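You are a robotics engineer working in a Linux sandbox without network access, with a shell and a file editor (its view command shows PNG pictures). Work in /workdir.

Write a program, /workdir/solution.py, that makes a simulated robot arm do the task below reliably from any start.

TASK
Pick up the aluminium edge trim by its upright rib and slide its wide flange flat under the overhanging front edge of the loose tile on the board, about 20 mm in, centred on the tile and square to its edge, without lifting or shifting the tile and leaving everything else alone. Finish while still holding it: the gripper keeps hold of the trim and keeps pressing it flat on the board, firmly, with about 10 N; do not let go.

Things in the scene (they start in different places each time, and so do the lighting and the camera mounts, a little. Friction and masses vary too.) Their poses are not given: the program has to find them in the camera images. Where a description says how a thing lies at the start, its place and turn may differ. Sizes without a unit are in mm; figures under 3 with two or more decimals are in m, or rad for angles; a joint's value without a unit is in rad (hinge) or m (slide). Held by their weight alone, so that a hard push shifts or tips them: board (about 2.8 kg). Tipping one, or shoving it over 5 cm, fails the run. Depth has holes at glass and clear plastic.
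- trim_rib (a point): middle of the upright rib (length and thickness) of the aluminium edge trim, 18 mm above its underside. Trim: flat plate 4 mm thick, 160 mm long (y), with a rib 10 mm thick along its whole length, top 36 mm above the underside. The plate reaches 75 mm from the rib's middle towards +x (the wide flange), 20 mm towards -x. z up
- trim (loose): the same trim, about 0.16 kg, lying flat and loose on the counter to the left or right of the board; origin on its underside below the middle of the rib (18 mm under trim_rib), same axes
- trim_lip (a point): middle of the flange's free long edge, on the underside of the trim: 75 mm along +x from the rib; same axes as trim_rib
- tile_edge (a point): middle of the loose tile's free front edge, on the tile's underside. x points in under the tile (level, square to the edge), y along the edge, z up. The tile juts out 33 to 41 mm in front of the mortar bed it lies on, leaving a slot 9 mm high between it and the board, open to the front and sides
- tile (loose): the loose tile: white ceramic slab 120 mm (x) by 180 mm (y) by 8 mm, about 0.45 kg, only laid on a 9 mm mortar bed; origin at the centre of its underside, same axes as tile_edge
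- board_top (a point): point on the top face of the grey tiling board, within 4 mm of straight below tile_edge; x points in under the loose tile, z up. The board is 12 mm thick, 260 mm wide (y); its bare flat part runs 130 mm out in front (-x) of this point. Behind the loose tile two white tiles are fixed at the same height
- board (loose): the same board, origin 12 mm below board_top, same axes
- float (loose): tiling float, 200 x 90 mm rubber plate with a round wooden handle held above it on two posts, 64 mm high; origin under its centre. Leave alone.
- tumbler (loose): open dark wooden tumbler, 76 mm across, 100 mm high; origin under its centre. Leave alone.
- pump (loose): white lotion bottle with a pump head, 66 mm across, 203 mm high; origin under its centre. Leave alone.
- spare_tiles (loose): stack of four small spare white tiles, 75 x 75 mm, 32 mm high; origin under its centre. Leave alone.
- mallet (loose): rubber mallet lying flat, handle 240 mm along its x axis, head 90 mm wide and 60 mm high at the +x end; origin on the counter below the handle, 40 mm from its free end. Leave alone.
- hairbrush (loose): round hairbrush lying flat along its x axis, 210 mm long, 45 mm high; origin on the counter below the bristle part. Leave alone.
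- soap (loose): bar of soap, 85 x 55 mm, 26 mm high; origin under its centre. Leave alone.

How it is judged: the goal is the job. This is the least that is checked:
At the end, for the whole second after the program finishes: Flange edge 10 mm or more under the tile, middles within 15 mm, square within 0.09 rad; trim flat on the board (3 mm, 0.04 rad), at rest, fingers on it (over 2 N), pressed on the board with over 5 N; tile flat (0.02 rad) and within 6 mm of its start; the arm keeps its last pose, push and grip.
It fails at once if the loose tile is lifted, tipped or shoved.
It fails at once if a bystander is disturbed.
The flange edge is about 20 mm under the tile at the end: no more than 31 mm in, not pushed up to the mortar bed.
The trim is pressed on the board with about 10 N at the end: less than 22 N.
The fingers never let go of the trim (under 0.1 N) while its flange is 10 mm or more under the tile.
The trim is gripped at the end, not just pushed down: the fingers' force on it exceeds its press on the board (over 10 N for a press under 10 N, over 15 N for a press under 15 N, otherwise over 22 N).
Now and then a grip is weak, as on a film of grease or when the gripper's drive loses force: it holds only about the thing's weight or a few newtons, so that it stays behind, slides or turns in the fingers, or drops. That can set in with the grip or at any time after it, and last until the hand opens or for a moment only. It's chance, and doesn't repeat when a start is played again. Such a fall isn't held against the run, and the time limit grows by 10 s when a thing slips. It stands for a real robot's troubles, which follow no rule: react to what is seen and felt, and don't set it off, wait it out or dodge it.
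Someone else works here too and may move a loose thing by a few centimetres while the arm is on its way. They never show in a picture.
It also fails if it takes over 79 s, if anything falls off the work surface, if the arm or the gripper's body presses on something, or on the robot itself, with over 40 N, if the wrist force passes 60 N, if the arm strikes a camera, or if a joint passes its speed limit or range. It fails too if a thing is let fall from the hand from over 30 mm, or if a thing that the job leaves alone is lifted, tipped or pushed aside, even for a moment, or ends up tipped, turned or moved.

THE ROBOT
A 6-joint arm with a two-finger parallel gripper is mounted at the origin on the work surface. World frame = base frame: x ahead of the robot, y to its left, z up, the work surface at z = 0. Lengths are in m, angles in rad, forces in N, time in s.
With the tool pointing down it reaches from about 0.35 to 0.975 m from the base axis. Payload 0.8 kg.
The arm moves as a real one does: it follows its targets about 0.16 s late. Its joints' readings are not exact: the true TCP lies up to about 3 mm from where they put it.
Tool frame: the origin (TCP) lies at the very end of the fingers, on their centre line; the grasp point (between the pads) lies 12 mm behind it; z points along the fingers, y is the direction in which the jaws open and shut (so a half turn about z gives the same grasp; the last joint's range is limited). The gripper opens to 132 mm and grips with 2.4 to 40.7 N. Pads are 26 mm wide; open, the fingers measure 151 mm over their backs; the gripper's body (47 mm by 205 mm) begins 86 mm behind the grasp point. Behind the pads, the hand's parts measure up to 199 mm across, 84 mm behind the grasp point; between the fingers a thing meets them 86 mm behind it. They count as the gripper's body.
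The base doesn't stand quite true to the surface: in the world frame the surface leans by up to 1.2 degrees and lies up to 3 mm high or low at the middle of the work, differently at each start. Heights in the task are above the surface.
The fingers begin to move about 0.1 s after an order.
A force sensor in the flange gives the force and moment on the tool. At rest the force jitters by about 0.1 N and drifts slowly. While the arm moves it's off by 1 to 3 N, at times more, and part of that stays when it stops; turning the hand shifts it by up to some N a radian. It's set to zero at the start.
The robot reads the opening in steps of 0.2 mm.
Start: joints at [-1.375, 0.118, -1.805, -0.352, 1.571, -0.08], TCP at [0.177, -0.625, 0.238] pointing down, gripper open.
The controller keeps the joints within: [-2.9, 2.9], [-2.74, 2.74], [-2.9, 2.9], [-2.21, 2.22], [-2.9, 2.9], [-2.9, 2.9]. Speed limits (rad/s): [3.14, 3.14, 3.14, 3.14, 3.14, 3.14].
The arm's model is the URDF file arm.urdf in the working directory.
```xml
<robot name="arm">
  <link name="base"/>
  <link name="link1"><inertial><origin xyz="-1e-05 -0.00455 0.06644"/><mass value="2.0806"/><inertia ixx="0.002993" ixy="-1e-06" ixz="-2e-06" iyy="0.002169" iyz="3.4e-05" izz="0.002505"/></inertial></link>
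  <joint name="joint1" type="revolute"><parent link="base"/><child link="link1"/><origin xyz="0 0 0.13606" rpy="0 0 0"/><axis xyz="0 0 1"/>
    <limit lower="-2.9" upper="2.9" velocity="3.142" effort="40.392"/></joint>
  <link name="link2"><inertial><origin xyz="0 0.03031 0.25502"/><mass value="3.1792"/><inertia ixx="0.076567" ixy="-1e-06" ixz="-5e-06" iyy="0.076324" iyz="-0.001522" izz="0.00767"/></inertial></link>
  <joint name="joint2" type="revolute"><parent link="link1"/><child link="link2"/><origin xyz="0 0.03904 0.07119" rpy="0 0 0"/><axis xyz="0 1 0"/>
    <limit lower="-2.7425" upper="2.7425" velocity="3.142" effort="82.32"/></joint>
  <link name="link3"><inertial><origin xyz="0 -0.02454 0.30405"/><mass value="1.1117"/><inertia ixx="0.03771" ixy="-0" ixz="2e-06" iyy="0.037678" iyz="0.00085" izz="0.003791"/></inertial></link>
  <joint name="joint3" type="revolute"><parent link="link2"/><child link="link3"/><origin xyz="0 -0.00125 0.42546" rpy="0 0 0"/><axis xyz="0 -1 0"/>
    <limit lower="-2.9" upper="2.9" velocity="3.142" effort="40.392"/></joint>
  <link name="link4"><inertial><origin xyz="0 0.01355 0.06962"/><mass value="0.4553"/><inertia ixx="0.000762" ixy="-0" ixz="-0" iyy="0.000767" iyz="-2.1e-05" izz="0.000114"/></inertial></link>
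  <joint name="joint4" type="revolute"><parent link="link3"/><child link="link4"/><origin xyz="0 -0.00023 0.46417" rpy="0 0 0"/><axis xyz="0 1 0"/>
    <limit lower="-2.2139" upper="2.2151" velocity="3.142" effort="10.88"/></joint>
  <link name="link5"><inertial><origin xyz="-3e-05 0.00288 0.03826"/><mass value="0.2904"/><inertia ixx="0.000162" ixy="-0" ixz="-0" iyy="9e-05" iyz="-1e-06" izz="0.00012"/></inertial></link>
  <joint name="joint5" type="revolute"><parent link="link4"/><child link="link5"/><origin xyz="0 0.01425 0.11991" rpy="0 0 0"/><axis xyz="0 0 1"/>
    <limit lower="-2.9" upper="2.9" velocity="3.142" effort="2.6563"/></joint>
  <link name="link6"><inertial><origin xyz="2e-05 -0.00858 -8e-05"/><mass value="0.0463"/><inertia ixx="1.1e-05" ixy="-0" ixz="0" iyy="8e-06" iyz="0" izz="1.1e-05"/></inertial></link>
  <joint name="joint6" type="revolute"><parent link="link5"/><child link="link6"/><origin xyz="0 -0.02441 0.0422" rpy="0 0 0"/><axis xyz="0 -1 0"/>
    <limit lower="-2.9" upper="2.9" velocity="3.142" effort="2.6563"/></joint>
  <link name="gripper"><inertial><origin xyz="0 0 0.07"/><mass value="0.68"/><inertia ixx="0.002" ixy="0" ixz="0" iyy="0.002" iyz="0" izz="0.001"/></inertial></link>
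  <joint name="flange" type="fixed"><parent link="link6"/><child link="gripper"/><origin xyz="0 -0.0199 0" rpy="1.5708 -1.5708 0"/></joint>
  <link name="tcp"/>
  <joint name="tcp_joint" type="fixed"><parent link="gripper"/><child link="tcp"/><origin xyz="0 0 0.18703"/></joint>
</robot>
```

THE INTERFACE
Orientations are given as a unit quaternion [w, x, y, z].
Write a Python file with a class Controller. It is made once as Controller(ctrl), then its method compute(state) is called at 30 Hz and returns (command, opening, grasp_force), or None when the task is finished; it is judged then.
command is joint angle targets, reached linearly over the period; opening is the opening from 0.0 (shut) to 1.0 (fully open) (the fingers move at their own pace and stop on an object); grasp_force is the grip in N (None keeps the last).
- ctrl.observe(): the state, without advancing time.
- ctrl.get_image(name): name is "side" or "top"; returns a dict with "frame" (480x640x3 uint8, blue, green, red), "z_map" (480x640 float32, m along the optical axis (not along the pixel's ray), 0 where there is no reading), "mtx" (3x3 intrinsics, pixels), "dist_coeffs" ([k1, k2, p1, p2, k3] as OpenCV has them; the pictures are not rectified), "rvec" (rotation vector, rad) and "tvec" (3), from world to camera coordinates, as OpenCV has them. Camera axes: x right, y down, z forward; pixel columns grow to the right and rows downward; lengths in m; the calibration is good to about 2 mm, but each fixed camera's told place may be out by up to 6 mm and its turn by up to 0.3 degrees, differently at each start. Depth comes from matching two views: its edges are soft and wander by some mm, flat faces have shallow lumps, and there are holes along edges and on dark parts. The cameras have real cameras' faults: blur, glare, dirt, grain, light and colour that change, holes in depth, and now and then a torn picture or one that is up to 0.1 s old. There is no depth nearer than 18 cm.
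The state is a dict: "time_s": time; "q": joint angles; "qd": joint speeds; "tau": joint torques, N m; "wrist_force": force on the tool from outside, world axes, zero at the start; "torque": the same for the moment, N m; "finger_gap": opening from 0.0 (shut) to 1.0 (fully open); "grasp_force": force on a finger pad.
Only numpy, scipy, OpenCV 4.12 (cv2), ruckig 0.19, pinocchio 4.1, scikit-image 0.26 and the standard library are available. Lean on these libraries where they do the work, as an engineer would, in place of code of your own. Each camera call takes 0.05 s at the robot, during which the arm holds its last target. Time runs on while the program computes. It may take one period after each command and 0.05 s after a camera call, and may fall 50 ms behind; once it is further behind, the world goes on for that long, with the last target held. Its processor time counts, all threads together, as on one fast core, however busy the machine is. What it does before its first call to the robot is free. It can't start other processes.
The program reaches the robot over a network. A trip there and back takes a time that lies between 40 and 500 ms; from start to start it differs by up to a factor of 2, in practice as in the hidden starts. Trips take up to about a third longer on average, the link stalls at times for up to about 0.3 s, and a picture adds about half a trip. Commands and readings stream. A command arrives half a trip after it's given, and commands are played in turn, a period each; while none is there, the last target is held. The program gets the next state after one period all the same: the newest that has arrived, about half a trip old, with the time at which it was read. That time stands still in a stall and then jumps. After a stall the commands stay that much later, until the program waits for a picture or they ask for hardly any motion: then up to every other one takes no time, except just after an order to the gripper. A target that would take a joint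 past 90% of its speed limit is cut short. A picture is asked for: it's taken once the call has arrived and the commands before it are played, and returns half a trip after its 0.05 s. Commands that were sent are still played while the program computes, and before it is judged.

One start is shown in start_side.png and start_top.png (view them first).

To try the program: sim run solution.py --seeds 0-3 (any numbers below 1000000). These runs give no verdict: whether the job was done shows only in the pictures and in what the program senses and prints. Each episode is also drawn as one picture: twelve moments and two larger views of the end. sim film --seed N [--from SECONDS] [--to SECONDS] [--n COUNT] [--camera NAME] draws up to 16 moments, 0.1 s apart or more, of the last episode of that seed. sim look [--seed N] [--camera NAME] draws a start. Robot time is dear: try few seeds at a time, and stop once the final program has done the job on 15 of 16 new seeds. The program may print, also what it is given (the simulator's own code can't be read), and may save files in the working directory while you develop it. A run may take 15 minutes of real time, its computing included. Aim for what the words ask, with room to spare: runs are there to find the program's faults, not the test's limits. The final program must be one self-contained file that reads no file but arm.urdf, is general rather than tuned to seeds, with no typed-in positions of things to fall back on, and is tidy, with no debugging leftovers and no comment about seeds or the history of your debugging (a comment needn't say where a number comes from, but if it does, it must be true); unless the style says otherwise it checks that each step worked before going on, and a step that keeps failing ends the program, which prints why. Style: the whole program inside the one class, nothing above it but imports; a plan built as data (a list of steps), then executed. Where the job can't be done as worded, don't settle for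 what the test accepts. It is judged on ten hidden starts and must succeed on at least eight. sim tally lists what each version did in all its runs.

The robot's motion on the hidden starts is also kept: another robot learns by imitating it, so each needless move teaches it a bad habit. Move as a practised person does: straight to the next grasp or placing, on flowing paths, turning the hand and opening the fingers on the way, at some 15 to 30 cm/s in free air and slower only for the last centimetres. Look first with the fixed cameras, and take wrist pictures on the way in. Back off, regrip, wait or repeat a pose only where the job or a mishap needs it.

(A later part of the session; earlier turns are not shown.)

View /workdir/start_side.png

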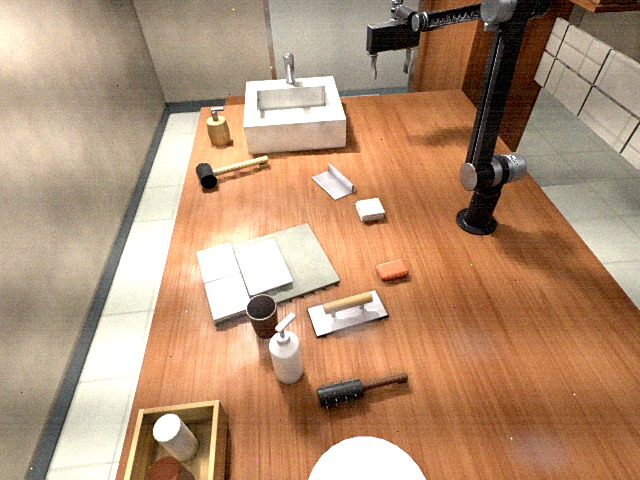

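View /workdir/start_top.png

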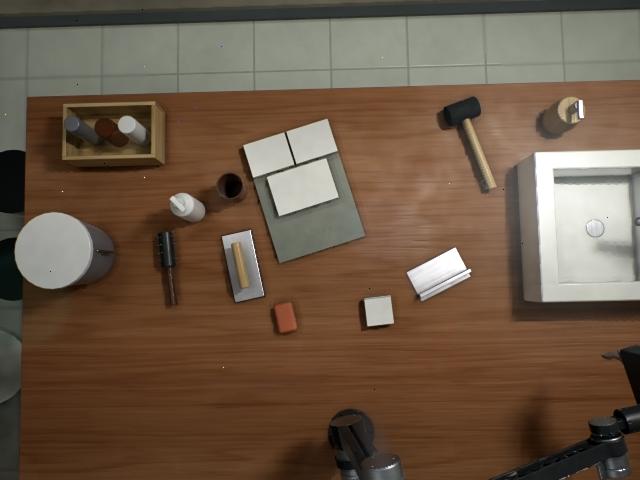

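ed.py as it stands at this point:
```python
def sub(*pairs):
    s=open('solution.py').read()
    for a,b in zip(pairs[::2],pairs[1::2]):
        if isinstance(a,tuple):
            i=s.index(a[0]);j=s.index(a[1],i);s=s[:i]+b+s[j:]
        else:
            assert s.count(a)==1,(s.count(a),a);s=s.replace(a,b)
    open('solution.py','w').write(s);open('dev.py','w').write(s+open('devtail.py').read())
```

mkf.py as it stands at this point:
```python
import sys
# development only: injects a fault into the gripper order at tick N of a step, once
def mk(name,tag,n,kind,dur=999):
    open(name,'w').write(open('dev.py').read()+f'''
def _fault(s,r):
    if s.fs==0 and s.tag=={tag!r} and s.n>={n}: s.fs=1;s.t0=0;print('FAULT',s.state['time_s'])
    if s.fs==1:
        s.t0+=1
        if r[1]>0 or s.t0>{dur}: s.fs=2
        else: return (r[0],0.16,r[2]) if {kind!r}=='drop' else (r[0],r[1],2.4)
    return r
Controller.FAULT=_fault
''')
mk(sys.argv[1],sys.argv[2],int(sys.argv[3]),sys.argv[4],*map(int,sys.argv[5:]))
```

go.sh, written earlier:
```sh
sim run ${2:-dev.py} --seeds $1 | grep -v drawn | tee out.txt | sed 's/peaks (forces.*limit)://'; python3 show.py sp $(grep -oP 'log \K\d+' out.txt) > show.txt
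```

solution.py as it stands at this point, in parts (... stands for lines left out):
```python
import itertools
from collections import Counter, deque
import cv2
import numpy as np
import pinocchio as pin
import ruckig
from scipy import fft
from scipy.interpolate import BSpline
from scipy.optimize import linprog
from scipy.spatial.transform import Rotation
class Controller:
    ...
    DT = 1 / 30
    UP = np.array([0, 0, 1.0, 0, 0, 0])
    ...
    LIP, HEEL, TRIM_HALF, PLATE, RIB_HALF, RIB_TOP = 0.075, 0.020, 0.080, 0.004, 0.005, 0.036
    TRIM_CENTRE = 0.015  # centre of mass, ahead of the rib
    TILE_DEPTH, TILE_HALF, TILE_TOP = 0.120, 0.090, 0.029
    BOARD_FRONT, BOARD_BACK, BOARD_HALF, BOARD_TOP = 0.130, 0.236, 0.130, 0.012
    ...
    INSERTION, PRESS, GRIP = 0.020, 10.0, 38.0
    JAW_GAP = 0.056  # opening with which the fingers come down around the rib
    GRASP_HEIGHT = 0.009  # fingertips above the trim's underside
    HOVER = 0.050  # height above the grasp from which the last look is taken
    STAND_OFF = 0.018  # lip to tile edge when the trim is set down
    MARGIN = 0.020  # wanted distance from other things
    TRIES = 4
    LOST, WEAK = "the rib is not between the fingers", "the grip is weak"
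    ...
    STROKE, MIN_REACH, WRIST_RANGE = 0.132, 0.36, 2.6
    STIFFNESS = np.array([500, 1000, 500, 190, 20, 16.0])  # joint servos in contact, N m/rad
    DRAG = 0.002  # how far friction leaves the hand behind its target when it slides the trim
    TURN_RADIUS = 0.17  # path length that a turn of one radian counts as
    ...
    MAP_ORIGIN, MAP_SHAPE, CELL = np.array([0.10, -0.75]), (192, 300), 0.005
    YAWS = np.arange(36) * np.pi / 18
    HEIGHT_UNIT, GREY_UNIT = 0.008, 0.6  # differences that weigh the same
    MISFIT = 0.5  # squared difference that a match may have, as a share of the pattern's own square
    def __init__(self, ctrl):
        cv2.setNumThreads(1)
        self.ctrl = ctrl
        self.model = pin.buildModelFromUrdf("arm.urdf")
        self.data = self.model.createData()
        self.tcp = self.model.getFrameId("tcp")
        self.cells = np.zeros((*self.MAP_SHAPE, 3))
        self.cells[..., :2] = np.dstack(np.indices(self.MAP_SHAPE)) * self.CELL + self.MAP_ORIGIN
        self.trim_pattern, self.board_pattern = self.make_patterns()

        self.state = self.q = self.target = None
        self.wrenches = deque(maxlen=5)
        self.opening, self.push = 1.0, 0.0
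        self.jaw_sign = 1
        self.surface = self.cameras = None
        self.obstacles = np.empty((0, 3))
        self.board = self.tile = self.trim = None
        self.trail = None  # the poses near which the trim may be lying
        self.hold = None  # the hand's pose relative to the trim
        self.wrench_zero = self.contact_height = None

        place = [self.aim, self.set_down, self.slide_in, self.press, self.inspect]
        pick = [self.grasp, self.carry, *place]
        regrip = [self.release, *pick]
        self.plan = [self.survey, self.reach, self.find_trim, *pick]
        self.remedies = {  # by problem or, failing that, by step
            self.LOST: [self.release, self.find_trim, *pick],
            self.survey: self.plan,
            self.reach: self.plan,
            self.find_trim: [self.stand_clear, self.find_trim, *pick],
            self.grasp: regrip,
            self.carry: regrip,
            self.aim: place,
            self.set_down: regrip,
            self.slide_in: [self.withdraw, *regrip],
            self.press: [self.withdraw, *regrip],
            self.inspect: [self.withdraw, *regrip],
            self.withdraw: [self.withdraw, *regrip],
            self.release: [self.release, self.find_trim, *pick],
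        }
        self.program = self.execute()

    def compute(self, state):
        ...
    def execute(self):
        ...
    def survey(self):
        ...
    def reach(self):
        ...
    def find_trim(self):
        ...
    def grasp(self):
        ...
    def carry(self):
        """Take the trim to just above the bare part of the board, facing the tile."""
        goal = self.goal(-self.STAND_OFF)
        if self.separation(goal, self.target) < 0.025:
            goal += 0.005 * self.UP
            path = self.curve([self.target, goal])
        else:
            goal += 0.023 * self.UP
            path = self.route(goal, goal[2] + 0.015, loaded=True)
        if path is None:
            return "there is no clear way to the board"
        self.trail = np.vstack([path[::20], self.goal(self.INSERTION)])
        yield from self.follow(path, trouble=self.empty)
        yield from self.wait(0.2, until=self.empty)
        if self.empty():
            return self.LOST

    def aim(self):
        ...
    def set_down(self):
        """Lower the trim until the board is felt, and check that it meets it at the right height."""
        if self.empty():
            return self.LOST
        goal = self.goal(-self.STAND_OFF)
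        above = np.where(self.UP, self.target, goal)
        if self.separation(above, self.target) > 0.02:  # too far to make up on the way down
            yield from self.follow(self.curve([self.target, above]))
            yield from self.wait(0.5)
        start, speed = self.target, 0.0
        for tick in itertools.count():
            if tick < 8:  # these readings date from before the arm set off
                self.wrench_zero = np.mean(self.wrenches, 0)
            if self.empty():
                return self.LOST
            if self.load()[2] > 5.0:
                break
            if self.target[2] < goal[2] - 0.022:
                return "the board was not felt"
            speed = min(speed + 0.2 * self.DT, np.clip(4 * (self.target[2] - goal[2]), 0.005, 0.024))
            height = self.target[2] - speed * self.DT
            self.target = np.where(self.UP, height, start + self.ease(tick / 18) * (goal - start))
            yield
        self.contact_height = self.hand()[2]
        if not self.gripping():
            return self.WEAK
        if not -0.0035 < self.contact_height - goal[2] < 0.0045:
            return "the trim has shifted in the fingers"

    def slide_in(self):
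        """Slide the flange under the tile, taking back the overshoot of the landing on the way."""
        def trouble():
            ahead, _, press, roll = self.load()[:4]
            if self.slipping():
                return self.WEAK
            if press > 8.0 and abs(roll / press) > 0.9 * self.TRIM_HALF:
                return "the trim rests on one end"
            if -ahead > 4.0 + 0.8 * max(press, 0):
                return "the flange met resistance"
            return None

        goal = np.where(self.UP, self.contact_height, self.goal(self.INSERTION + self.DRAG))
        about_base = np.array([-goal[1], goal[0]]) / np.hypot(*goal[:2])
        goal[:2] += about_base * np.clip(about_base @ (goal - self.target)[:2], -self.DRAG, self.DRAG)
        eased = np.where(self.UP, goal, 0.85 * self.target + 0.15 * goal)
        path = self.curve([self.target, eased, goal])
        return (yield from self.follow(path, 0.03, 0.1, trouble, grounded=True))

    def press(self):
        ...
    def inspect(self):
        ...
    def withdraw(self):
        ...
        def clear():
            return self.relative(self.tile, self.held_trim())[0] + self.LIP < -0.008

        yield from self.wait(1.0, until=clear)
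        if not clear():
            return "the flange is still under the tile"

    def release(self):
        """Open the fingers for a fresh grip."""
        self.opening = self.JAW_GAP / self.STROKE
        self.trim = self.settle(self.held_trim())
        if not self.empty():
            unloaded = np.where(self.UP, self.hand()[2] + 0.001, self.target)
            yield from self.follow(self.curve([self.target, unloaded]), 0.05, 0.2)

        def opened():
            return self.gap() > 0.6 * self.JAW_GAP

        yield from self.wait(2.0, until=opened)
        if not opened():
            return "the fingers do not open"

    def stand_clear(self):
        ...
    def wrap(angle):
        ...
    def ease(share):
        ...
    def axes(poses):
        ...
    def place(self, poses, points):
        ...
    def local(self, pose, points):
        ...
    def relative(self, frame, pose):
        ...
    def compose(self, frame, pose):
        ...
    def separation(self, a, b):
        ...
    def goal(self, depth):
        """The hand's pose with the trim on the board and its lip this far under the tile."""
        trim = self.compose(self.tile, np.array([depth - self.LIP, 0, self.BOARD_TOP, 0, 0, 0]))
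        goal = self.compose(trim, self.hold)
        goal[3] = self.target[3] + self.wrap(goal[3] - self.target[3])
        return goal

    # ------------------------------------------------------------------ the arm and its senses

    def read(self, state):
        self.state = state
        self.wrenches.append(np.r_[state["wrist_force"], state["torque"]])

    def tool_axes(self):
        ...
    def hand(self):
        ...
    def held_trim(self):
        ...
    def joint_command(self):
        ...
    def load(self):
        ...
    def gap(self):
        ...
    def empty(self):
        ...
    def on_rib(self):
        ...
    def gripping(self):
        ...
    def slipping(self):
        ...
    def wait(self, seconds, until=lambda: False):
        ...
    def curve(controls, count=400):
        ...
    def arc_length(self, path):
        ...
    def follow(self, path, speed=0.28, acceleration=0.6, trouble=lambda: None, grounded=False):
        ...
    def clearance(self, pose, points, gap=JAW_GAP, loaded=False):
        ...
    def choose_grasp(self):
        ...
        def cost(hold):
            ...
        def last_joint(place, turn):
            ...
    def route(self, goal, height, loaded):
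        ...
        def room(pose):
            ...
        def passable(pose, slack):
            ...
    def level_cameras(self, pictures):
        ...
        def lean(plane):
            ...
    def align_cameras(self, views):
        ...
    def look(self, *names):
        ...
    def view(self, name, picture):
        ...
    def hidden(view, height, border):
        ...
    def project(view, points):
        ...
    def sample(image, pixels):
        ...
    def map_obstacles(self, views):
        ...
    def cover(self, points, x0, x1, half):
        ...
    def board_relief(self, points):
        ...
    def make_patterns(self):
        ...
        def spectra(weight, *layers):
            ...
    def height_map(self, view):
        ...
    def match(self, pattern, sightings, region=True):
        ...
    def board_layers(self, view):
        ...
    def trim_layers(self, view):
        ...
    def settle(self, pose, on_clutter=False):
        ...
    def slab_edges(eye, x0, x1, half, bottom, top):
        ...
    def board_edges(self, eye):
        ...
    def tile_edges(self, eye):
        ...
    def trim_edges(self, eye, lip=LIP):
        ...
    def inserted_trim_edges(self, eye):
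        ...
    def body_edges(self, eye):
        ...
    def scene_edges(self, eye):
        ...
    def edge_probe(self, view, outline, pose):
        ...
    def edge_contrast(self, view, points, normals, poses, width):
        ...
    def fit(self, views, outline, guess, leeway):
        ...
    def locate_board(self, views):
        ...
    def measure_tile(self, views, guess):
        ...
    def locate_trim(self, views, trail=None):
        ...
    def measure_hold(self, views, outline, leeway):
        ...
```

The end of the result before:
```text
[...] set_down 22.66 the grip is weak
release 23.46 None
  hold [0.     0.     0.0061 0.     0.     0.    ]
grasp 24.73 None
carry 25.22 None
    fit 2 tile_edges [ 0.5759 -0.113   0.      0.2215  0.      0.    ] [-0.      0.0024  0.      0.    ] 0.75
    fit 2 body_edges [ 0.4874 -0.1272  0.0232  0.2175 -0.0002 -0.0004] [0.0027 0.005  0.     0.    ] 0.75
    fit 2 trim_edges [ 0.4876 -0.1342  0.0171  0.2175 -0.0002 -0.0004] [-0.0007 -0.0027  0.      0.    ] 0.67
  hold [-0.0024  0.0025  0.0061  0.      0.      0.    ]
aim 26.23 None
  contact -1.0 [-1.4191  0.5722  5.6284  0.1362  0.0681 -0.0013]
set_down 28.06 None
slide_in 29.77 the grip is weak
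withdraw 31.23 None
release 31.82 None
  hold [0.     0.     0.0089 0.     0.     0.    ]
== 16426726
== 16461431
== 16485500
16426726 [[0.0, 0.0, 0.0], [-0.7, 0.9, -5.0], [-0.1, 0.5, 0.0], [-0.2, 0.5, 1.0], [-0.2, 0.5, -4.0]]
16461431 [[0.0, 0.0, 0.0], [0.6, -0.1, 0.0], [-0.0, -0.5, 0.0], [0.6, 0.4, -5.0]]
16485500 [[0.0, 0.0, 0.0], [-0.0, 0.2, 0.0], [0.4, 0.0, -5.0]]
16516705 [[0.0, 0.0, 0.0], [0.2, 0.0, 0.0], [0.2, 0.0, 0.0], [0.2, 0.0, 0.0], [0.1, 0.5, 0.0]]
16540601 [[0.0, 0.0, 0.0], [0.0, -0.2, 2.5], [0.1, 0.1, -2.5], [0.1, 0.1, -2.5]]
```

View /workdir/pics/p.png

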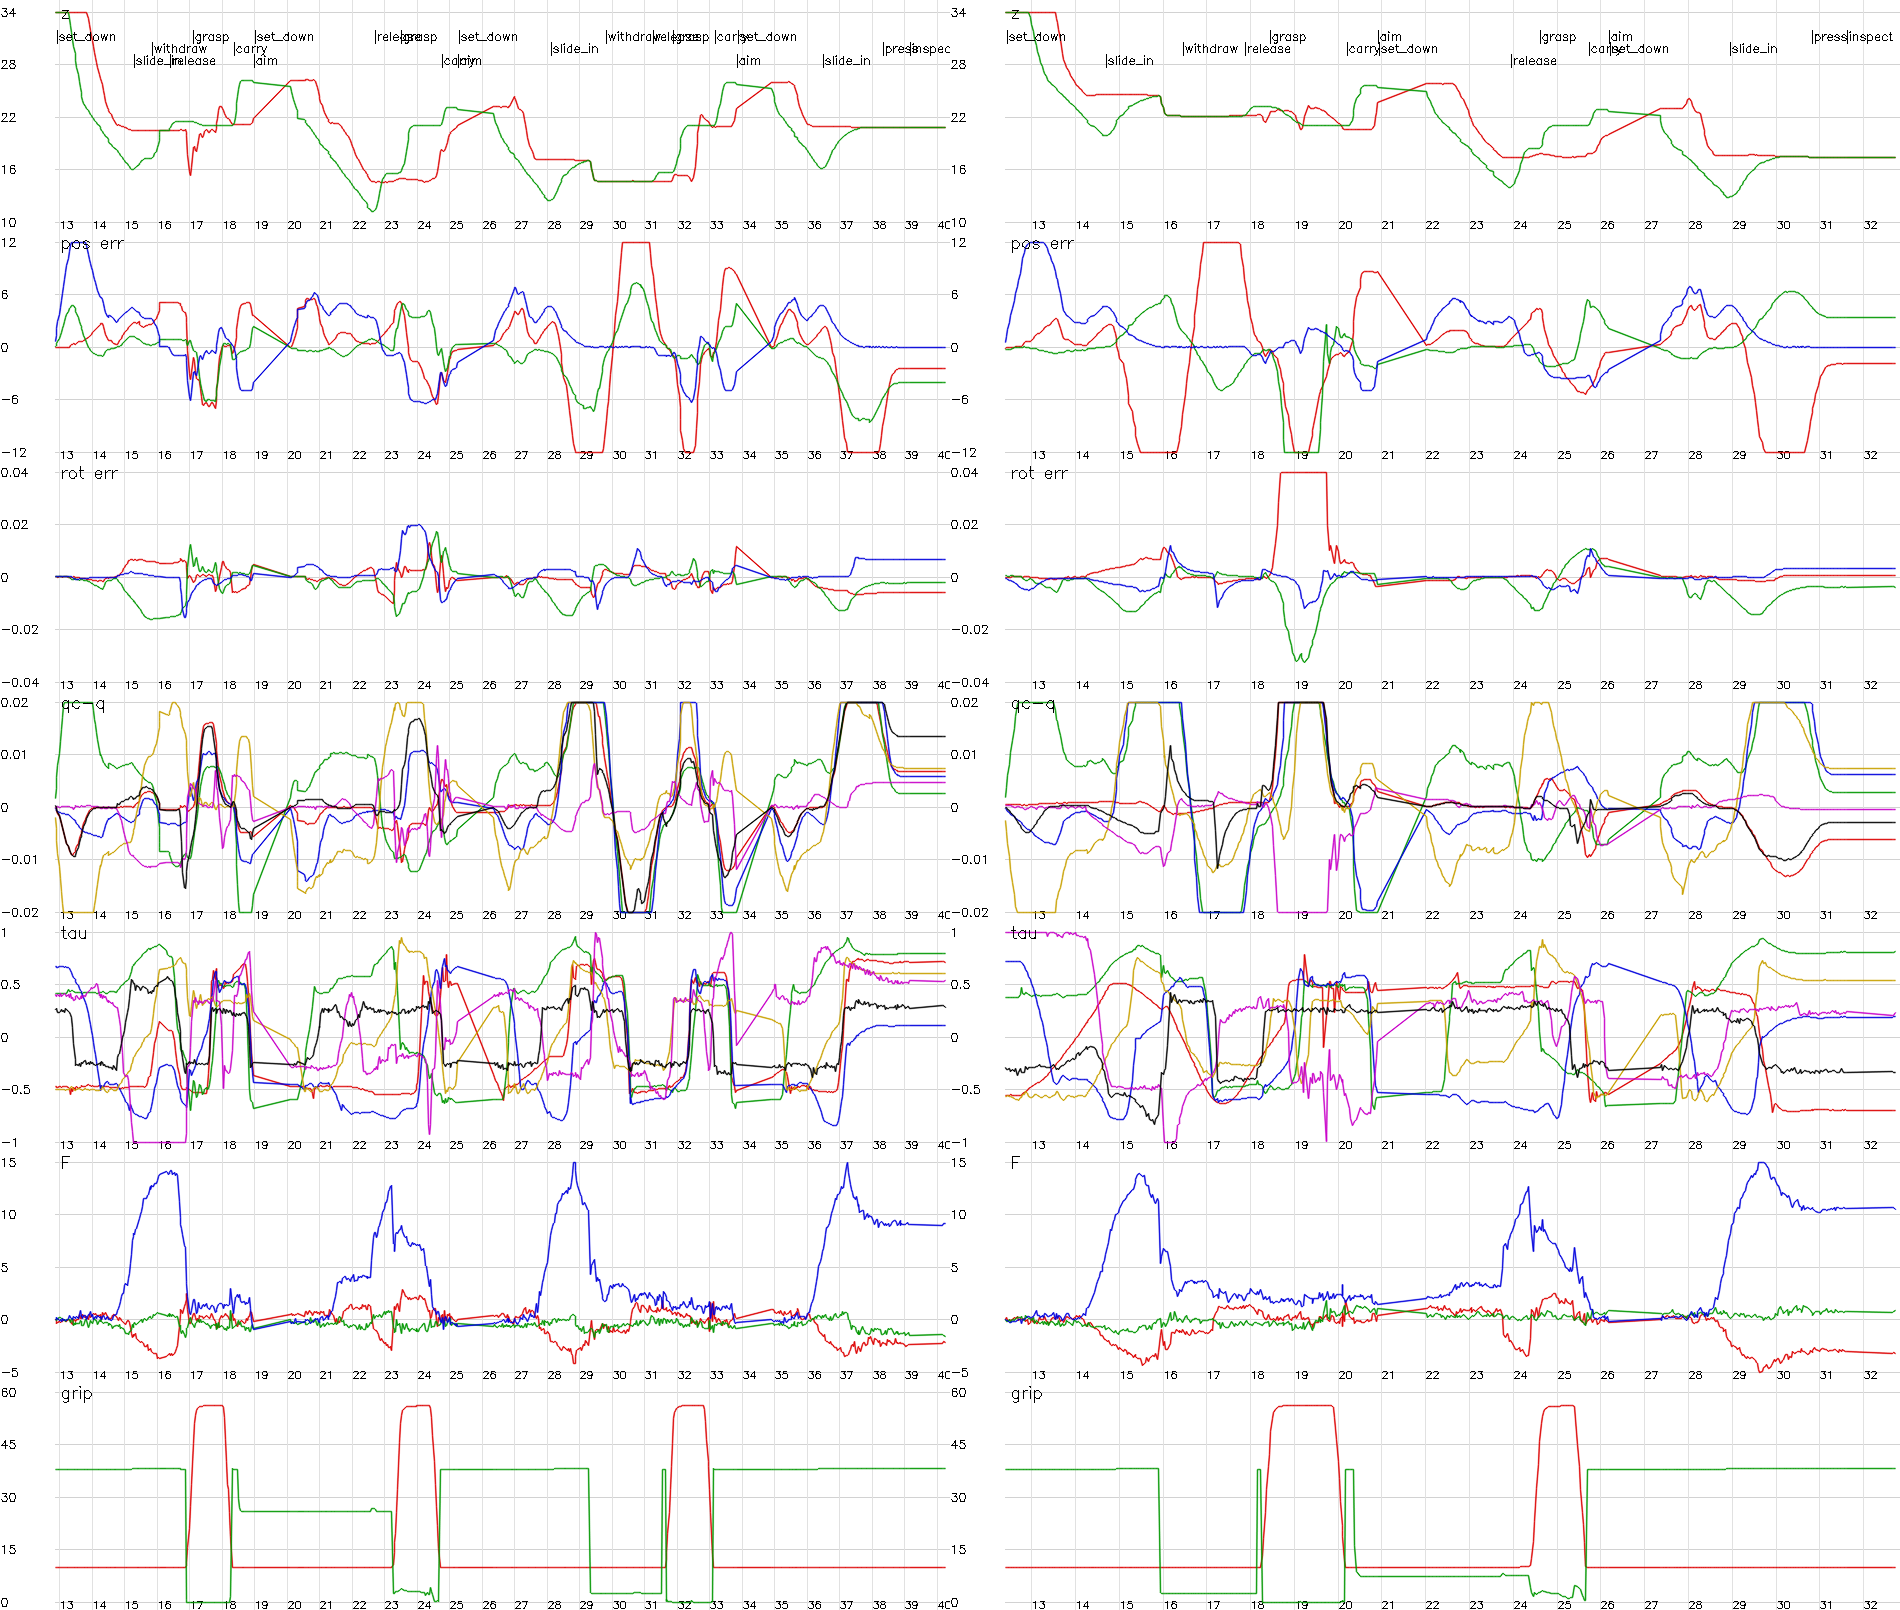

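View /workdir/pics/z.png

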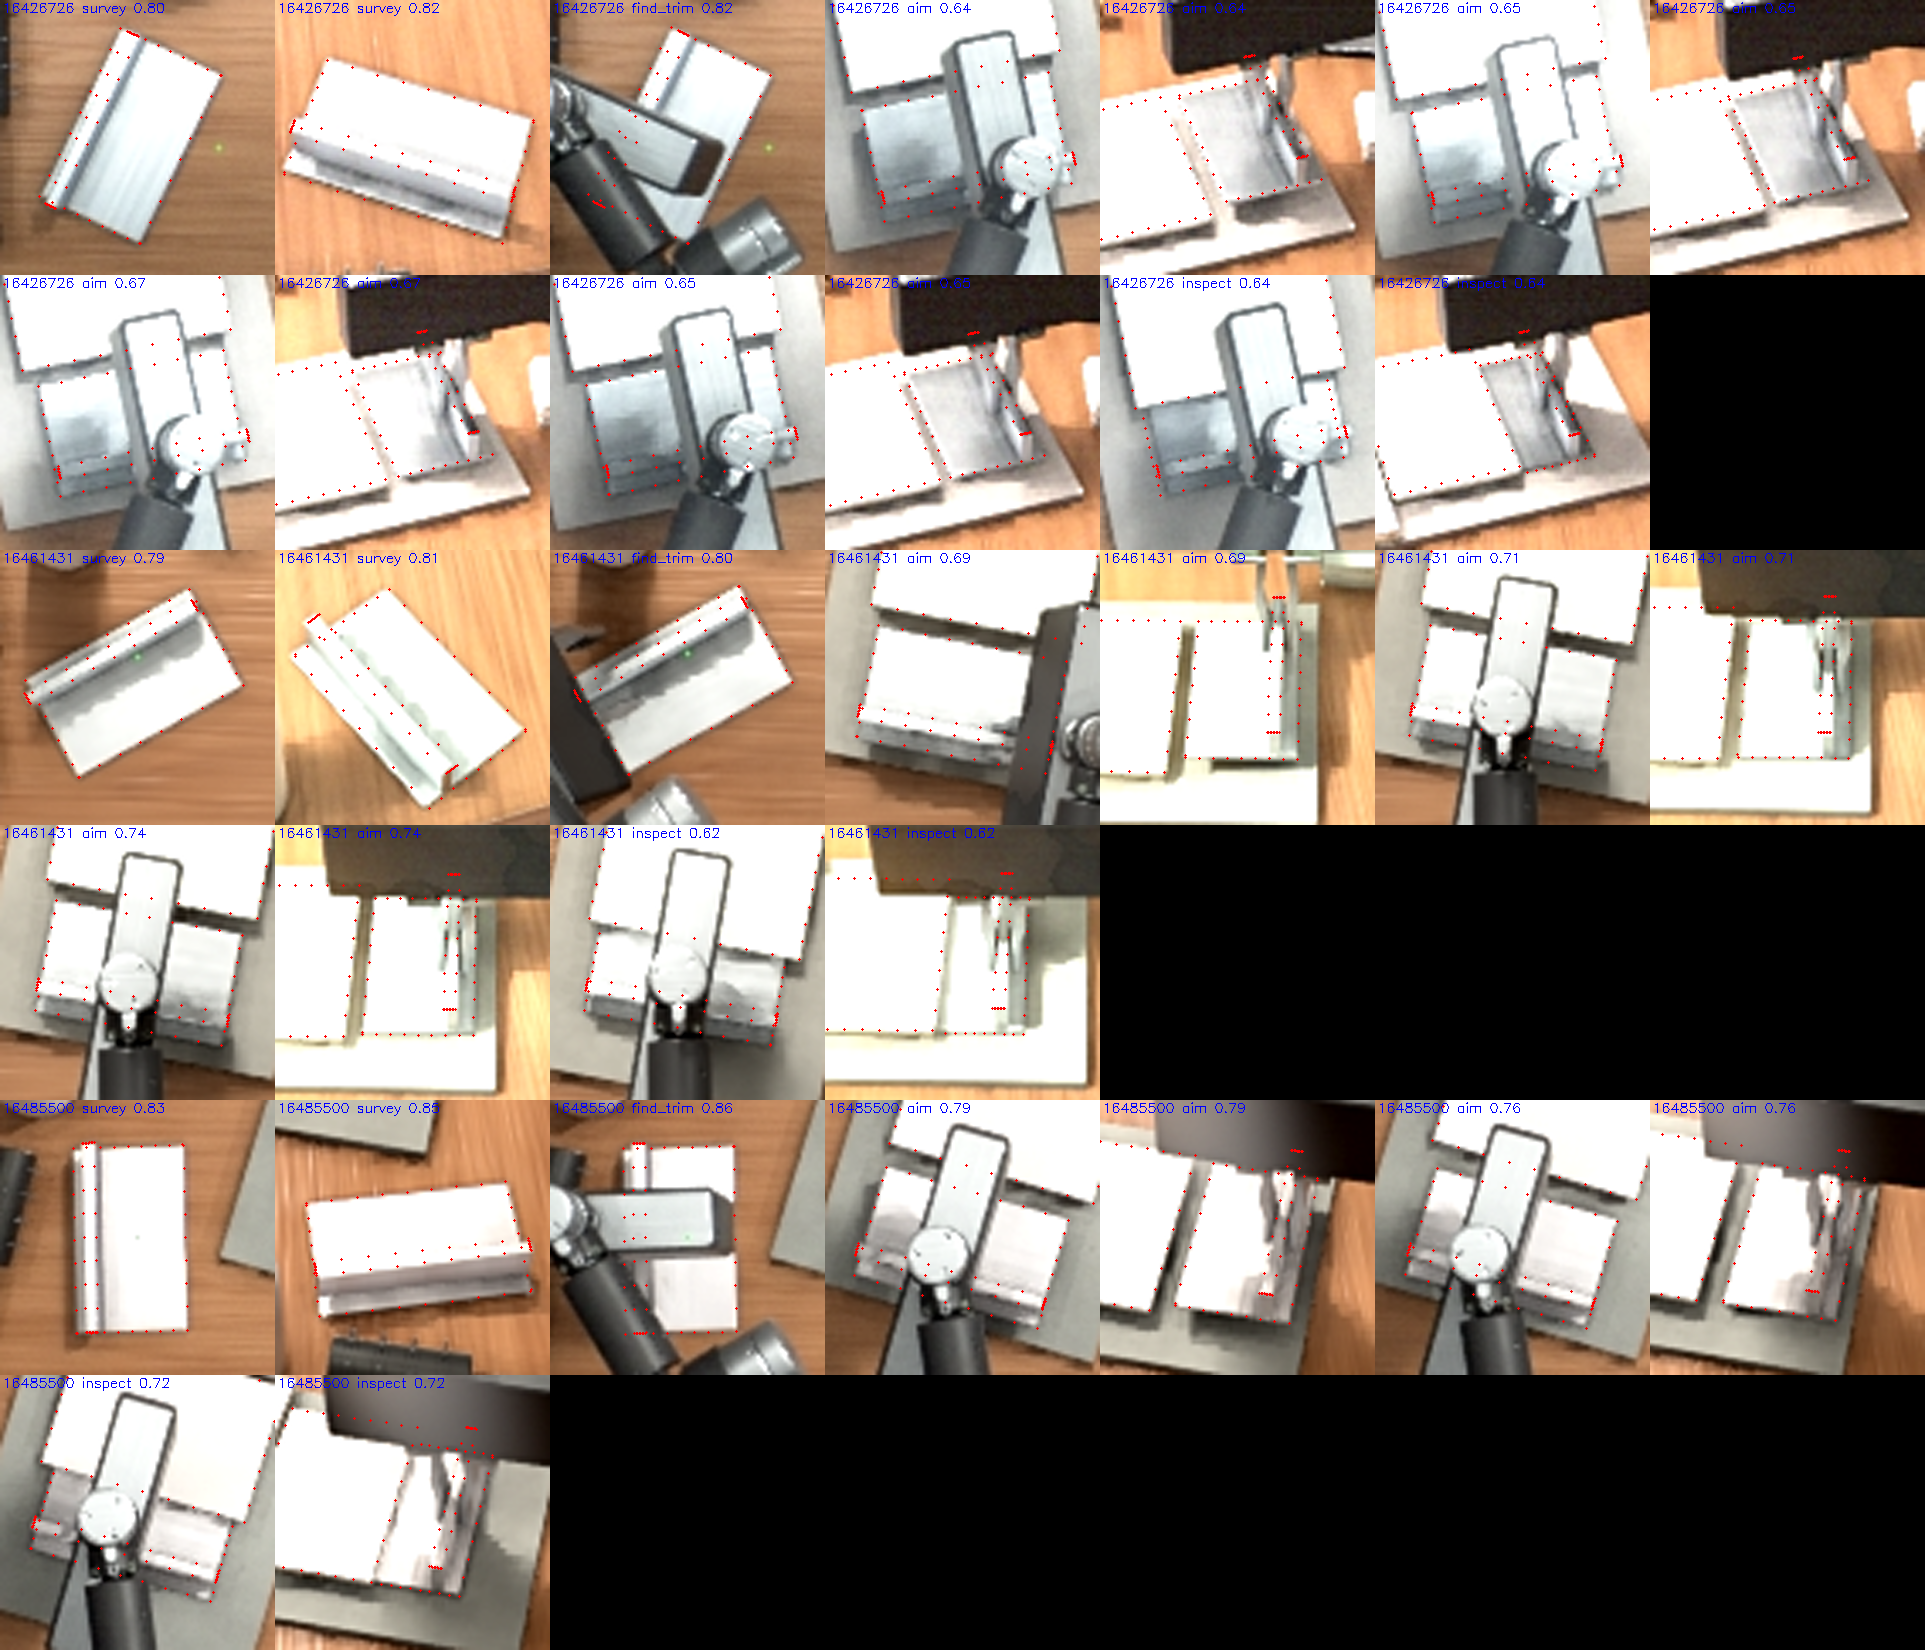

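```bash
cd /workdir; python3 - <<'E'
from ed import sub
sub(('        yield from self.follow(path, trouble=self.empty)','    def aim'),'''        self.wrench_zero = np.mean(self.wrenches, 0)

        def trouble():  # once under way, a weak grip is renewed on the board
            return self.empty() or (not self.gripping() and self.separation(self.target, path[0]) < 0.03)

        if (yield from self.follow(path, trouble=trouble)):
            return self.LOST if self.empty() else self.WEAK
        yield from self.wait(0.2)

''',
'    def release','''    def put_back(self):
        """Lower the trim to where it was picked up, or until it touches down."""
        def down():
            return self.empty() or self.load()[2] > 7.0

        goal = self.hand_for(self.trim)
        yield from self.follow(self.curve([self.target, np.where(self.UP, self.target, goal)]), trouble=self.empty)
        yield from self.follow(self.curve([self.target, goal]), 0.024, 0.2, down)

    def release''',
('        trim = self.compose(self.tile, np.array([depth','    # ------------------------------------------------------------------ the arm'),'''        return self.hand_for(self.compose(self.tile, np.array([depth - self.LIP, 0, self.BOARD_TOP, 0, 0, 0])))

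    def hand_for(self, trim):
        """The hand's pose that puts the held trim here, by the shorter turn."""
        hand = self.compose(trim, self.hold)
        hand[3] = self.target[3] + self.wrap(hand[3] - self.target[3])
        return hand

''',
'self.carry: regrip,','self.carry: [self.put_back, *retrieve],',
'self.LOST: [self.release, self.find_trim, *pick],','self.LOST: retrieve,',
'self.release: [self.release, self.find_trim, *pick],','self.release: retrieve,',
'''        regrip = [self.release, *pick]
''','''        regrip = [self.release, *pick]
        retrieve = [self.release, self.find_trim, *pick]
''',
'''        def trouble():
            ahead''','''        landed_early = self.contact_height > self.goal(0)[2] + 0.0015

        def trouble():
            ahead''',
'if press > 8.0 and','if landed_early and press > 9.0 and')
E
python3 mkf.py f3.py grasp 44 weak; python3 mkf.py f1.py carry 30 drop 7; sh go.sh 17-18 f3.py; grep contact show.txt; cp pics/p.png pics/d.png; sh go.sh 11 f1.py; sed -n 1,400p solution.py
```

```text
seed 17: ran (25.61 s, 0.68 s of it while the program computed)
   {'wrist_N': 12.69, 'joint_speed': 0.26}
  printed:
    FAULT 7.825
    8.8 s, carry: the grip is weak
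    Done: flange 20.7 mm in, -5.0 mm off centre, 0.004 rad off square, pressed with 10.2 N
    log 16954751
seed 18: ran (21.8 s, 0.72 s of it while the program computed)
   {'wrist_N': 13.23, 'joint_speed': 0.28}; upsets: ['trim was moved 35 mm at 4.9 s']
  printed:
    FAULT 8.2583
    9.3 s, grasp: the grip is weak
    Done: flange 20.4 mm in, 5.9 mm off centre, 0.016 rad off square, pressed with 9.6 N
    log 16951745
2 run
  contact 0.1 [-1.4859 -0.4948  5.534   0.1237  0.062   0.0098]
  contact 1.2 [-1.5095 -0.1864  5.5064 -0.0357  0.0672 -0.0133]
seed 11: ran (25.42 s, 1.23 s of it while the program computed)
   {'wrist_N': 12.83, 'joint_speed': 0.5}
  printed:
    FAULT 9.6083
    10.6 s, carry: the rib is not between the fingers
    Done: flange 17.6 mm in, 6.1 mm off centre, 0.007 rad off square, pressed with 8.8 N
    log 16977090
1 run
import itertools
from collections import Counter, deque

import cv2
import numpy as np
import pinocchio as pin
import ruckig
from scipy import fft
from scipy.interpolate import BSpline
from scipy.optimize import linprog
from scipy.spatial.transform import Rotation


class Controller:
    """Picks up the edge trim, slides its flange under the loose tile and holds it pressed down.

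    A pose is (x, y, z, yaw, pitch, roll) in a frame that lies in the counter's surface. The
    poses of board and tile have their origin on the counter, below the tile's front edge. The
    hand's pose has its origin at the TCP, x along the jaws' travel and z up the fingers.

    A step is a generator that yields once per control period. It returns None if it worked,
    otherwise the reason why not.
    """

    DT = 1 / 30
    UP = np.array([0, 0, 1.0, 0, 0, 0])

    # The parts
    LIP, HEEL, TRIM_HALF, PLATE, RIB_HALF, RIB_TOP = 0.075, 0.020, 0.080, 0.004, 0.005, 0.036
    TRIM_CENTRE = 0.015  # centre of mass, ahead of the rib
    TILE_DEPTH, TILE_HALF, TILE_TOP = 0.120, 0.090, 0.029
    BOARD_FRONT, BOARD_BACK, BOARD_HALF, BOARD_TOP = 0.130, 0.236, 0.130, 0.012

    # The job
    INSERTION, PRESS, GRIP = 0.020, 10.0, 38.0
    JAW_GAP = 0.056  # opening with which the fingers come down around the rib
    GRASP_HEIGHT = 0.009  # fingertips above the trim's underside
    HOVER = 0.050  # height above the grasp from which the last look is taken
    STAND_OFF = 0.018  # lip to tile edge when the trim is set down
    MARGIN = 0.020  # wanted distance from other things
    TRIES = 4
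    LOST, WEAK = "the rib is not between the fingers", "the grip is weak"

    # The arm
    STROKE, MIN_REACH, WRIST_RANGE = 0.132, 0.36, 2.6
    STIFFNESS = np.array([500, 1000, 500, 190, 20, 16.0])  # joint servos in contact, N m/rad
    DRAG = 0.002  # how far friction leaves the hand behind its target when it slides the trim
    TURN_RADIUS = 0.17  # path length that a turn of one radian counts as

    # The grid laid over the counter for finding things
    MAP_ORIGIN, MAP_SHAPE, CELL = np.array([0.10, -0.75]), (192, 300), 0.005
    YAWS = np.arange(36) * np.pi / 18
    HEIGHT_UNIT, GREY_UNIT = 0.008, 0.6  # differences that weigh the same
    MISFIT = 0.5  # squared difference that a match may have, as a share of the pattern's own square

    def __init__(self, ctrl):
        cv2.setNumThreads(1)
        self.ctrl = ctrl
        self.model = pin.buildModelFromUrdf("arm.urdf")
        self.data = self.model.createData()
        self.tcp = self.model.getFrameId("tcp")
        self.cells = np.zeros((*self.MAP_SHAPE, 3))
        self.cells[..., :2] = np.dstack(np.indices(self.MAP_SHAPE)) * self.CELL + self.MAP_ORIGIN
        self.trim_pattern, self.board_pattern = self.make_patterns()

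        self.state = self.q = self.target = None
        self.wrenches = deque(maxlen=5)
        self.opening, self.push = 1.0, 0.0
        self.jaw_sign = 1
        self.surface = self.cameras = None
        self.obstacles = np.empty((0, 3))
        self.board = self.tile = self.trim = None
        self.trail = None  # the poses near which the trim may be lying
        self.hold = None  # the hand's pose relative to the trim
        self.wrench_zero = self.contact_height = None

        place = [self.aim, self.set_down, self.slide_in, self.press, self.inspect]
        pick = [self.grasp, self.carry, *place]
        regrip = [self.release, *pick]
        retrieve = [self.release, self.find_trim, *pick]
        self.plan = [self.survey, self.reach, self.find_trim, *pick]
        self.remedies = {  # by problem or, failing that, by step
            self.LOST: retrieve,
            self.survey: self.plan,
            self.reach: self.plan,
            self.find_trim: [self.stand_clear, self.find_trim, *pick],
            self.grasp: regrip,
            self.carry: [self.put_back, *retrieve],
            self.aim: place,
            self.set_down: regrip,
            self.slide_in: [self.withdraw, *regrip],
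            self.press: [self.withdraw, *regrip],
            self.inspect: [self.withdraw, *regrip],
            self.withdraw: [self.withdraw, *regrip],
            self.release: retrieve,
        }
        self.program = self.execute()

    def compute(self, state):
        self.read(state)
        if self.q is None:
            self.q = np.array(state["q"])
        try:
            next(self.program)
        except StopIteration:
            return None
        return self.joint_command(), self.opening, self.GRIP

    def execute(self):
        """Run the plan; when a step fails, its remedy replaces the rest of the plan."""
        steps, failures = deque(self.plan), Counter()
        while steps:
            step = steps.popleft()
            problem = yield from step()
            if problem:
                failures[step] += 1
                if failures[step] >= self.TRIES:
                    print(f"Giving up, {step.__name__} keeps failing: {problem}")
                    return
                print(f"{self.state['time_s']:.1f} s, {step.__name__}: {problem}")
                steps = deque(self.remedies.get(problem) or self.remedies[step])

    # ------------------------------------------------------------------ steps

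    def survey(self):
        """Find the counter, board, tile, trim and obstacles."""
        yield
        pictures = {name: self.ctrl.get_image(name) for name in ("top", "side")}
        self.level_cameras(pictures)
        self.target = self.hand()
        views = [self.view(name, picture) for name, picture in pictures.items()]
        if not (self.locate_board(views[:1]) or self.locate_board(views)):
            return "the board is not in sight"
        self.trim = self.locate_trim(views[:1])
        if not self.align_cameras(views):
            return "the side camera does not confirm what the top camera sees"
        self.trim = self.locate_trim(views)
        if self.trim is None:
            return "the trim is not in sight"
        self.trail = self.trim[None]
        self.map_obstacles(views)

    def reach(self):
        """Go to just above the rib, turning the hand and setting the fingers on the way."""
        self.opening = self.JAW_GAP / self.STROKE
        goal = self.choose_grasp() + self.HOVER * self.UP
        path = self.route(goal, goal[2] + 0.03, loaded=False)
        if path is None:
            return "there is no clear way to the trim"
        yield from self.follow(path)

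    def find_trim(self):
        """Look for the trim again, since it may have been moved or dropped."""
        yield
        views = self.look("top")
        trim = self.locate_trim(views, self.trail)
        if trim is None or self.separation(trim, self.trim) > 0.005:
            views += self.look("side")
            self.locate_board(views)
            trim = self.locate_trim(views, self.trail)
            if trim is None:
                return "the trim is not in sight, rib up"
            self.trim, self.trail = trim, trim[None]
        self.map_obstacles(views)

    def grasp(self):
        """Come down around the rib and close on it."""
        goal = self.choose_grasp()
        offset = self.relative(goal, self.target)
        if abs(offset[0]) < 0.015 and abs(offset[1]) < 0.04 and abs(goal[3] - self.target[3]) < 0.3:
            path = self.curve([self.target, goal])
        else:
            path = self.route(goal, goal[2] + self.HOVER, loaded=False)
        if path is None:
            return "there is no clear way to the rib"
        yield from self.follow(path, acceleration=0.35)
        self.opening = 0.0
        yield from self.wait(2.0, until=lambda: self.gap() < 3 * self.RIB_HALF)
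        yield from self.wait(0.6, until=lambda: self.gripping() or self.empty())
        if not self.gripping():
            return self.WEAK if self.on_rib() else self.LOST
        self.hold[2] = self.local(self.trim, self.hand()[:3])[2]

    def carry(self):
        """Take the trim to just above the bare part of the board, facing the tile."""
        goal = self.goal(-self.STAND_OFF)
        if self.separation(goal, self.target) < 0.025:
            goal += 0.005 * self.UP
            path = self.curve([self.target, goal])
        else:
            goal += 0.023 * self.UP
            path = self.route(goal, goal[2] + 0.015, loaded=True)
        if path is None:
            return "there is no clear way to the board"
        self.trail = np.vstack([path[::20], self.goal(self.INSERTION)])
        self.wrench_zero = np.mean(self.wrenches, 0)

        def trouble():  # once under way, a weak grip is renewed on the board
            return self.empty() or (not self.gripping() and self.separation(self.target, path[0]) < 0.03)

        if (yield from self.follow(path, trouble=trouble)):
            return self.LOST if self.empty() else self.WEAK
        yield from self.wait(0.2)

    def aim(self):
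        """Measure trim and tile in the same pictures, so that the cameras' errors cancel."""
        yield
        views = self.look("top", "side")
        if not self.locate_board(views):
            return "the board is not in sight"
        # The dark gripper body is unmistakable, so it decides which grey edges are the trim's.
        hand = self.hand()
        body, support = self.fit(views, self.body_edges, hand, (0.015, 0.015, 0))
        if support < 0.45:
            return "the gripper is not in sight"
        self.hold[0] = -self.relative(hand, body)[0]
        self.measure_hold(views, self.trim_edges, (0.003, 0.021, 0))

    def set_down(self):
        """Lower the trim until the board is felt, and check that it meets it at the right height."""
        if self.empty():
            return self.LOST
        goal = self.goal(-self.STAND_OFF)
        above = np.where(self.UP, self.target, goal)
        if self.separation(above, self.target) > 0.02:  # too far to make up on the way down
            yield from self.follow(self.curve([self.target, above]))
            yield from self.wait(0.5)
        start, speed = self.target, 0.0
        for tick in itertools.count():
            if tick < 8:  # these readings date from before the arm set off
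                self.wrench_zero = np.mean(self.wrenches, 0)
            if self.empty():
                return self.LOST
            if self.load()[2] > 5.0:
                break
            if self.target[2] < goal[2] - 0.022:
                return "the board was not felt"
            speed = min(speed + 0.2 * self.DT, np.clip(4 * (self.target[2] - goal[2]), 0.005, 0.024))
            height = self.target[2] - speed * self.DT
            self.target = np.where(self.UP, height, start + self.ease(tick / 18) * (goal - start))
            yield
        self.contact_height = self.hand()[2]
        if not self.gripping():
            return self.WEAK
        if not -0.0035 < self.contact_height - goal[2] < 0.0045:
            return "the trim has shifted in the fingers"

    def slide_in(self):
        """Slide the flange under the tile, taking back the overshoot of the landing on the way."""
        landed_early = self.contact_height > self.goal(0)[2] + 0.0015

        def trouble():
            ahead, _, press, roll = self.load()[:4]
            if self.slipping():
                return self.WEAK
            if landed_early and press > 9.0 and abs(roll / press) > 0.9 * self.TRIM_HALF:
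                return "the trim rests on one end"
            if -ahead > 4.0 + 0.8 * max(press, 0):
                return "the flange met resistance"
            return None

        goal = np.where(self.UP, self.contact_height, self.goal(self.INSERTION + self.DRAG))
        about_base = np.array([-goal[1], goal[0]]) / np.hypot(*goal[:2])
        goal[:2] += about_base * np.clip(about_base @ (goal - self.target)[:2], -self.DRAG, self.DRAG)
        eased = np.where(self.UP, goal, 0.85 * self.target + 0.15 * goal)
        path = self.curve([self.target, eased, goal])
        return (yield from self.follow(path, 0.03, 0.1, trouble, grounded=True))

    def press(self):
        """Adjust the press, each time the late force reading has caught up, until it is right."""
        for _ in range(7):
            yield from self.wait(0.8, until=self.slipping)
            if self.slipping():
                return self.WEAK
            shortfall = self.PRESS - self.load()[2]
            if abs(shortfall) < 1.3:
                return None
            for _ in range(10):
                self.push += np.clip(shortfall, -6, 6) / 10
                yield
        return "the press does not settle"

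    def inspect(self):
        """Check the result while holding it."""
        yield
        views = self.look("top", "side")
        self.measure_tile(views, self.tile)
        self.measure_hold(views, self.inserted_trim_edges, (0, 0.015, 0))
        yield from self.wait(0.15)
        ahead, aside, _, skew = self.relative(self.tile, self.held_trim())[:4]
        depth, press = ahead + self.LIP, self.load()[2]
        result = (f"flange {1000 * depth:.1f} mm in, {1000 * aside:.1f} mm off centre, "
                  f"{skew:.3f} rad off square, pressed with {press:.1f} N")
        if self.slipping():
            return self.WEAK
        if (abs(depth - self.INSERTION) > 0.007 or abs(aside) > 0.010 or abs(skew) > 0.06
                or abs(press - self.PRESS) > 3.5):
            return result
        print(f"Done: {result}")

    def withdraw(self):
        """Draw the flange out from under the tile, so that the hand may open."""
        goal = np.where(self.UP, self.hand(), self.goal(-self.STAND_OFF))
        self.push = 0.0
        yield from self.follow(self.curve([self.target, goal]), 0.04, 0.15, grounded=True)

        def clear():
            return self.relative(self.tile, self.held_trim())[0] + self.LIP < -0.008

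        yield from self.wait(1.0, until=clear)
        if not clear():
            return "the flange is still under the tile"

    def put_back(self):
        """Lower the trim to where it was picked up, or until it touches down."""
        def down():
            return self.empty() or self.load()[2] > 7.0

        goal = self.hand_for(self.trim)
        yield from self.follow(self.curve([self.target, np.where(self.UP, self.target, goal)]), trouble=self.empty)
        yield from self.follow(self.curve([self.target, goal]), 0.024, 0.2, down)

    def release(self):
        """Open the fingers for a fresh grip."""
        self.opening = self.JAW_GAP / self.STROKE
        self.trim = self.settle(self.held_trim())
        if not self.empty():
            unloaded = np.where(self.UP, self.hand()[2] + 0.001, self.target)
            yield from self.follow(self.curve([self.target, unloaded]), 0.05, 0.2)

        def opened():
            return self.gap() > 0.6 * self.JAW_GAP

        yield from self.wait(2.0, until=opened)
        if not opened():
            return "the fingers do not open"

    def stand_clear(self):
        """Raise the hand to give the cameras a better view."""
        yield from self.follow(self.curve([self.target, self.target + 0.07 * self.UP]))

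    # ------------------------------------------------------------------ poses

    @staticmethod
    def wrap(angle):
        return (angle + np.pi) % (2 * np.pi) - np.pi

    @staticmethod
    def ease(share):
        share = min(share, 1.0)
        return share * share * (3 - 2 * share)

    @staticmethod
    def axes(poses):
        return Rotation.from_euler("ZYX", poses[..., 3:]).as_matrix()

    def place(self, poses, points):
        """Take points from the frame of one or many poses to the counter's."""
        return np.asarray(points) @ self.axes(poses).swapaxes(-1, -2) + poses[..., None, :3]

    def local(self, pose, points):
        return (points - pose[:3]) @ self.axes(pose)

    def relative(self, frame, pose):
        """A pose as seen from a level frame."""
        return np.r_[self.local(frame, pose[:3]), self.wrap(pose[3:] - frame[3:])]

    def compose(self, frame, pose):
        """The inverse of relative."""
        return frame + np.r_[self.axes(frame) @ pose[:3], pose[3:]]

    def separation(self, a, b):
        return np.linalg.norm(np.r_[a[:2] - b[:2], self.TRIM_HALF * self.wrap(a[3] - b[3])])

    def goal(self, depth):
        """The hand's pose with the trim on the board and its lip this far under the tile."""
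        return self.hand_for(self.compose(self.tile, np.array([depth - self.LIP, 0, self.BOARD_TOP, 0, 0, 0])))

    def hand_for(self, trim):
        """The hand's pose that puts the held trim here, by the shorter turn."""
        hand = self.compose(trim, self.hold)
        hand[3] = self.target[3] + self.wrap(hand[3] - self.target[3])
        return hand

    # ------------------------------------------------------------------ the arm and its senses

    def read(self, state):
        self.state = state
        self.wrenches.append(np.r_[state["wrist_force"], state["torque"]])

    def tool_axes(self):
        """The tool frame's axes in the hand's frame."""
        return np.array([[0, self.jaw_sign, 0], [self.jaw_sign, 0, 0], [0, 0, -1.0]])

    def hand(self):
        """The hand's pose according to the joint readings."""
        pin.framesForwardKinematics(self.model, self.data, np.array(self.state["q"]))
        tool = self.surface.actInv(self.data.oMf[self.tcp])
        angles = Rotation.from_matrix(tool.rotation @ self.tool_axes().T).as_euler("ZYX")
        return np.r_[tool.translation, angles]
```

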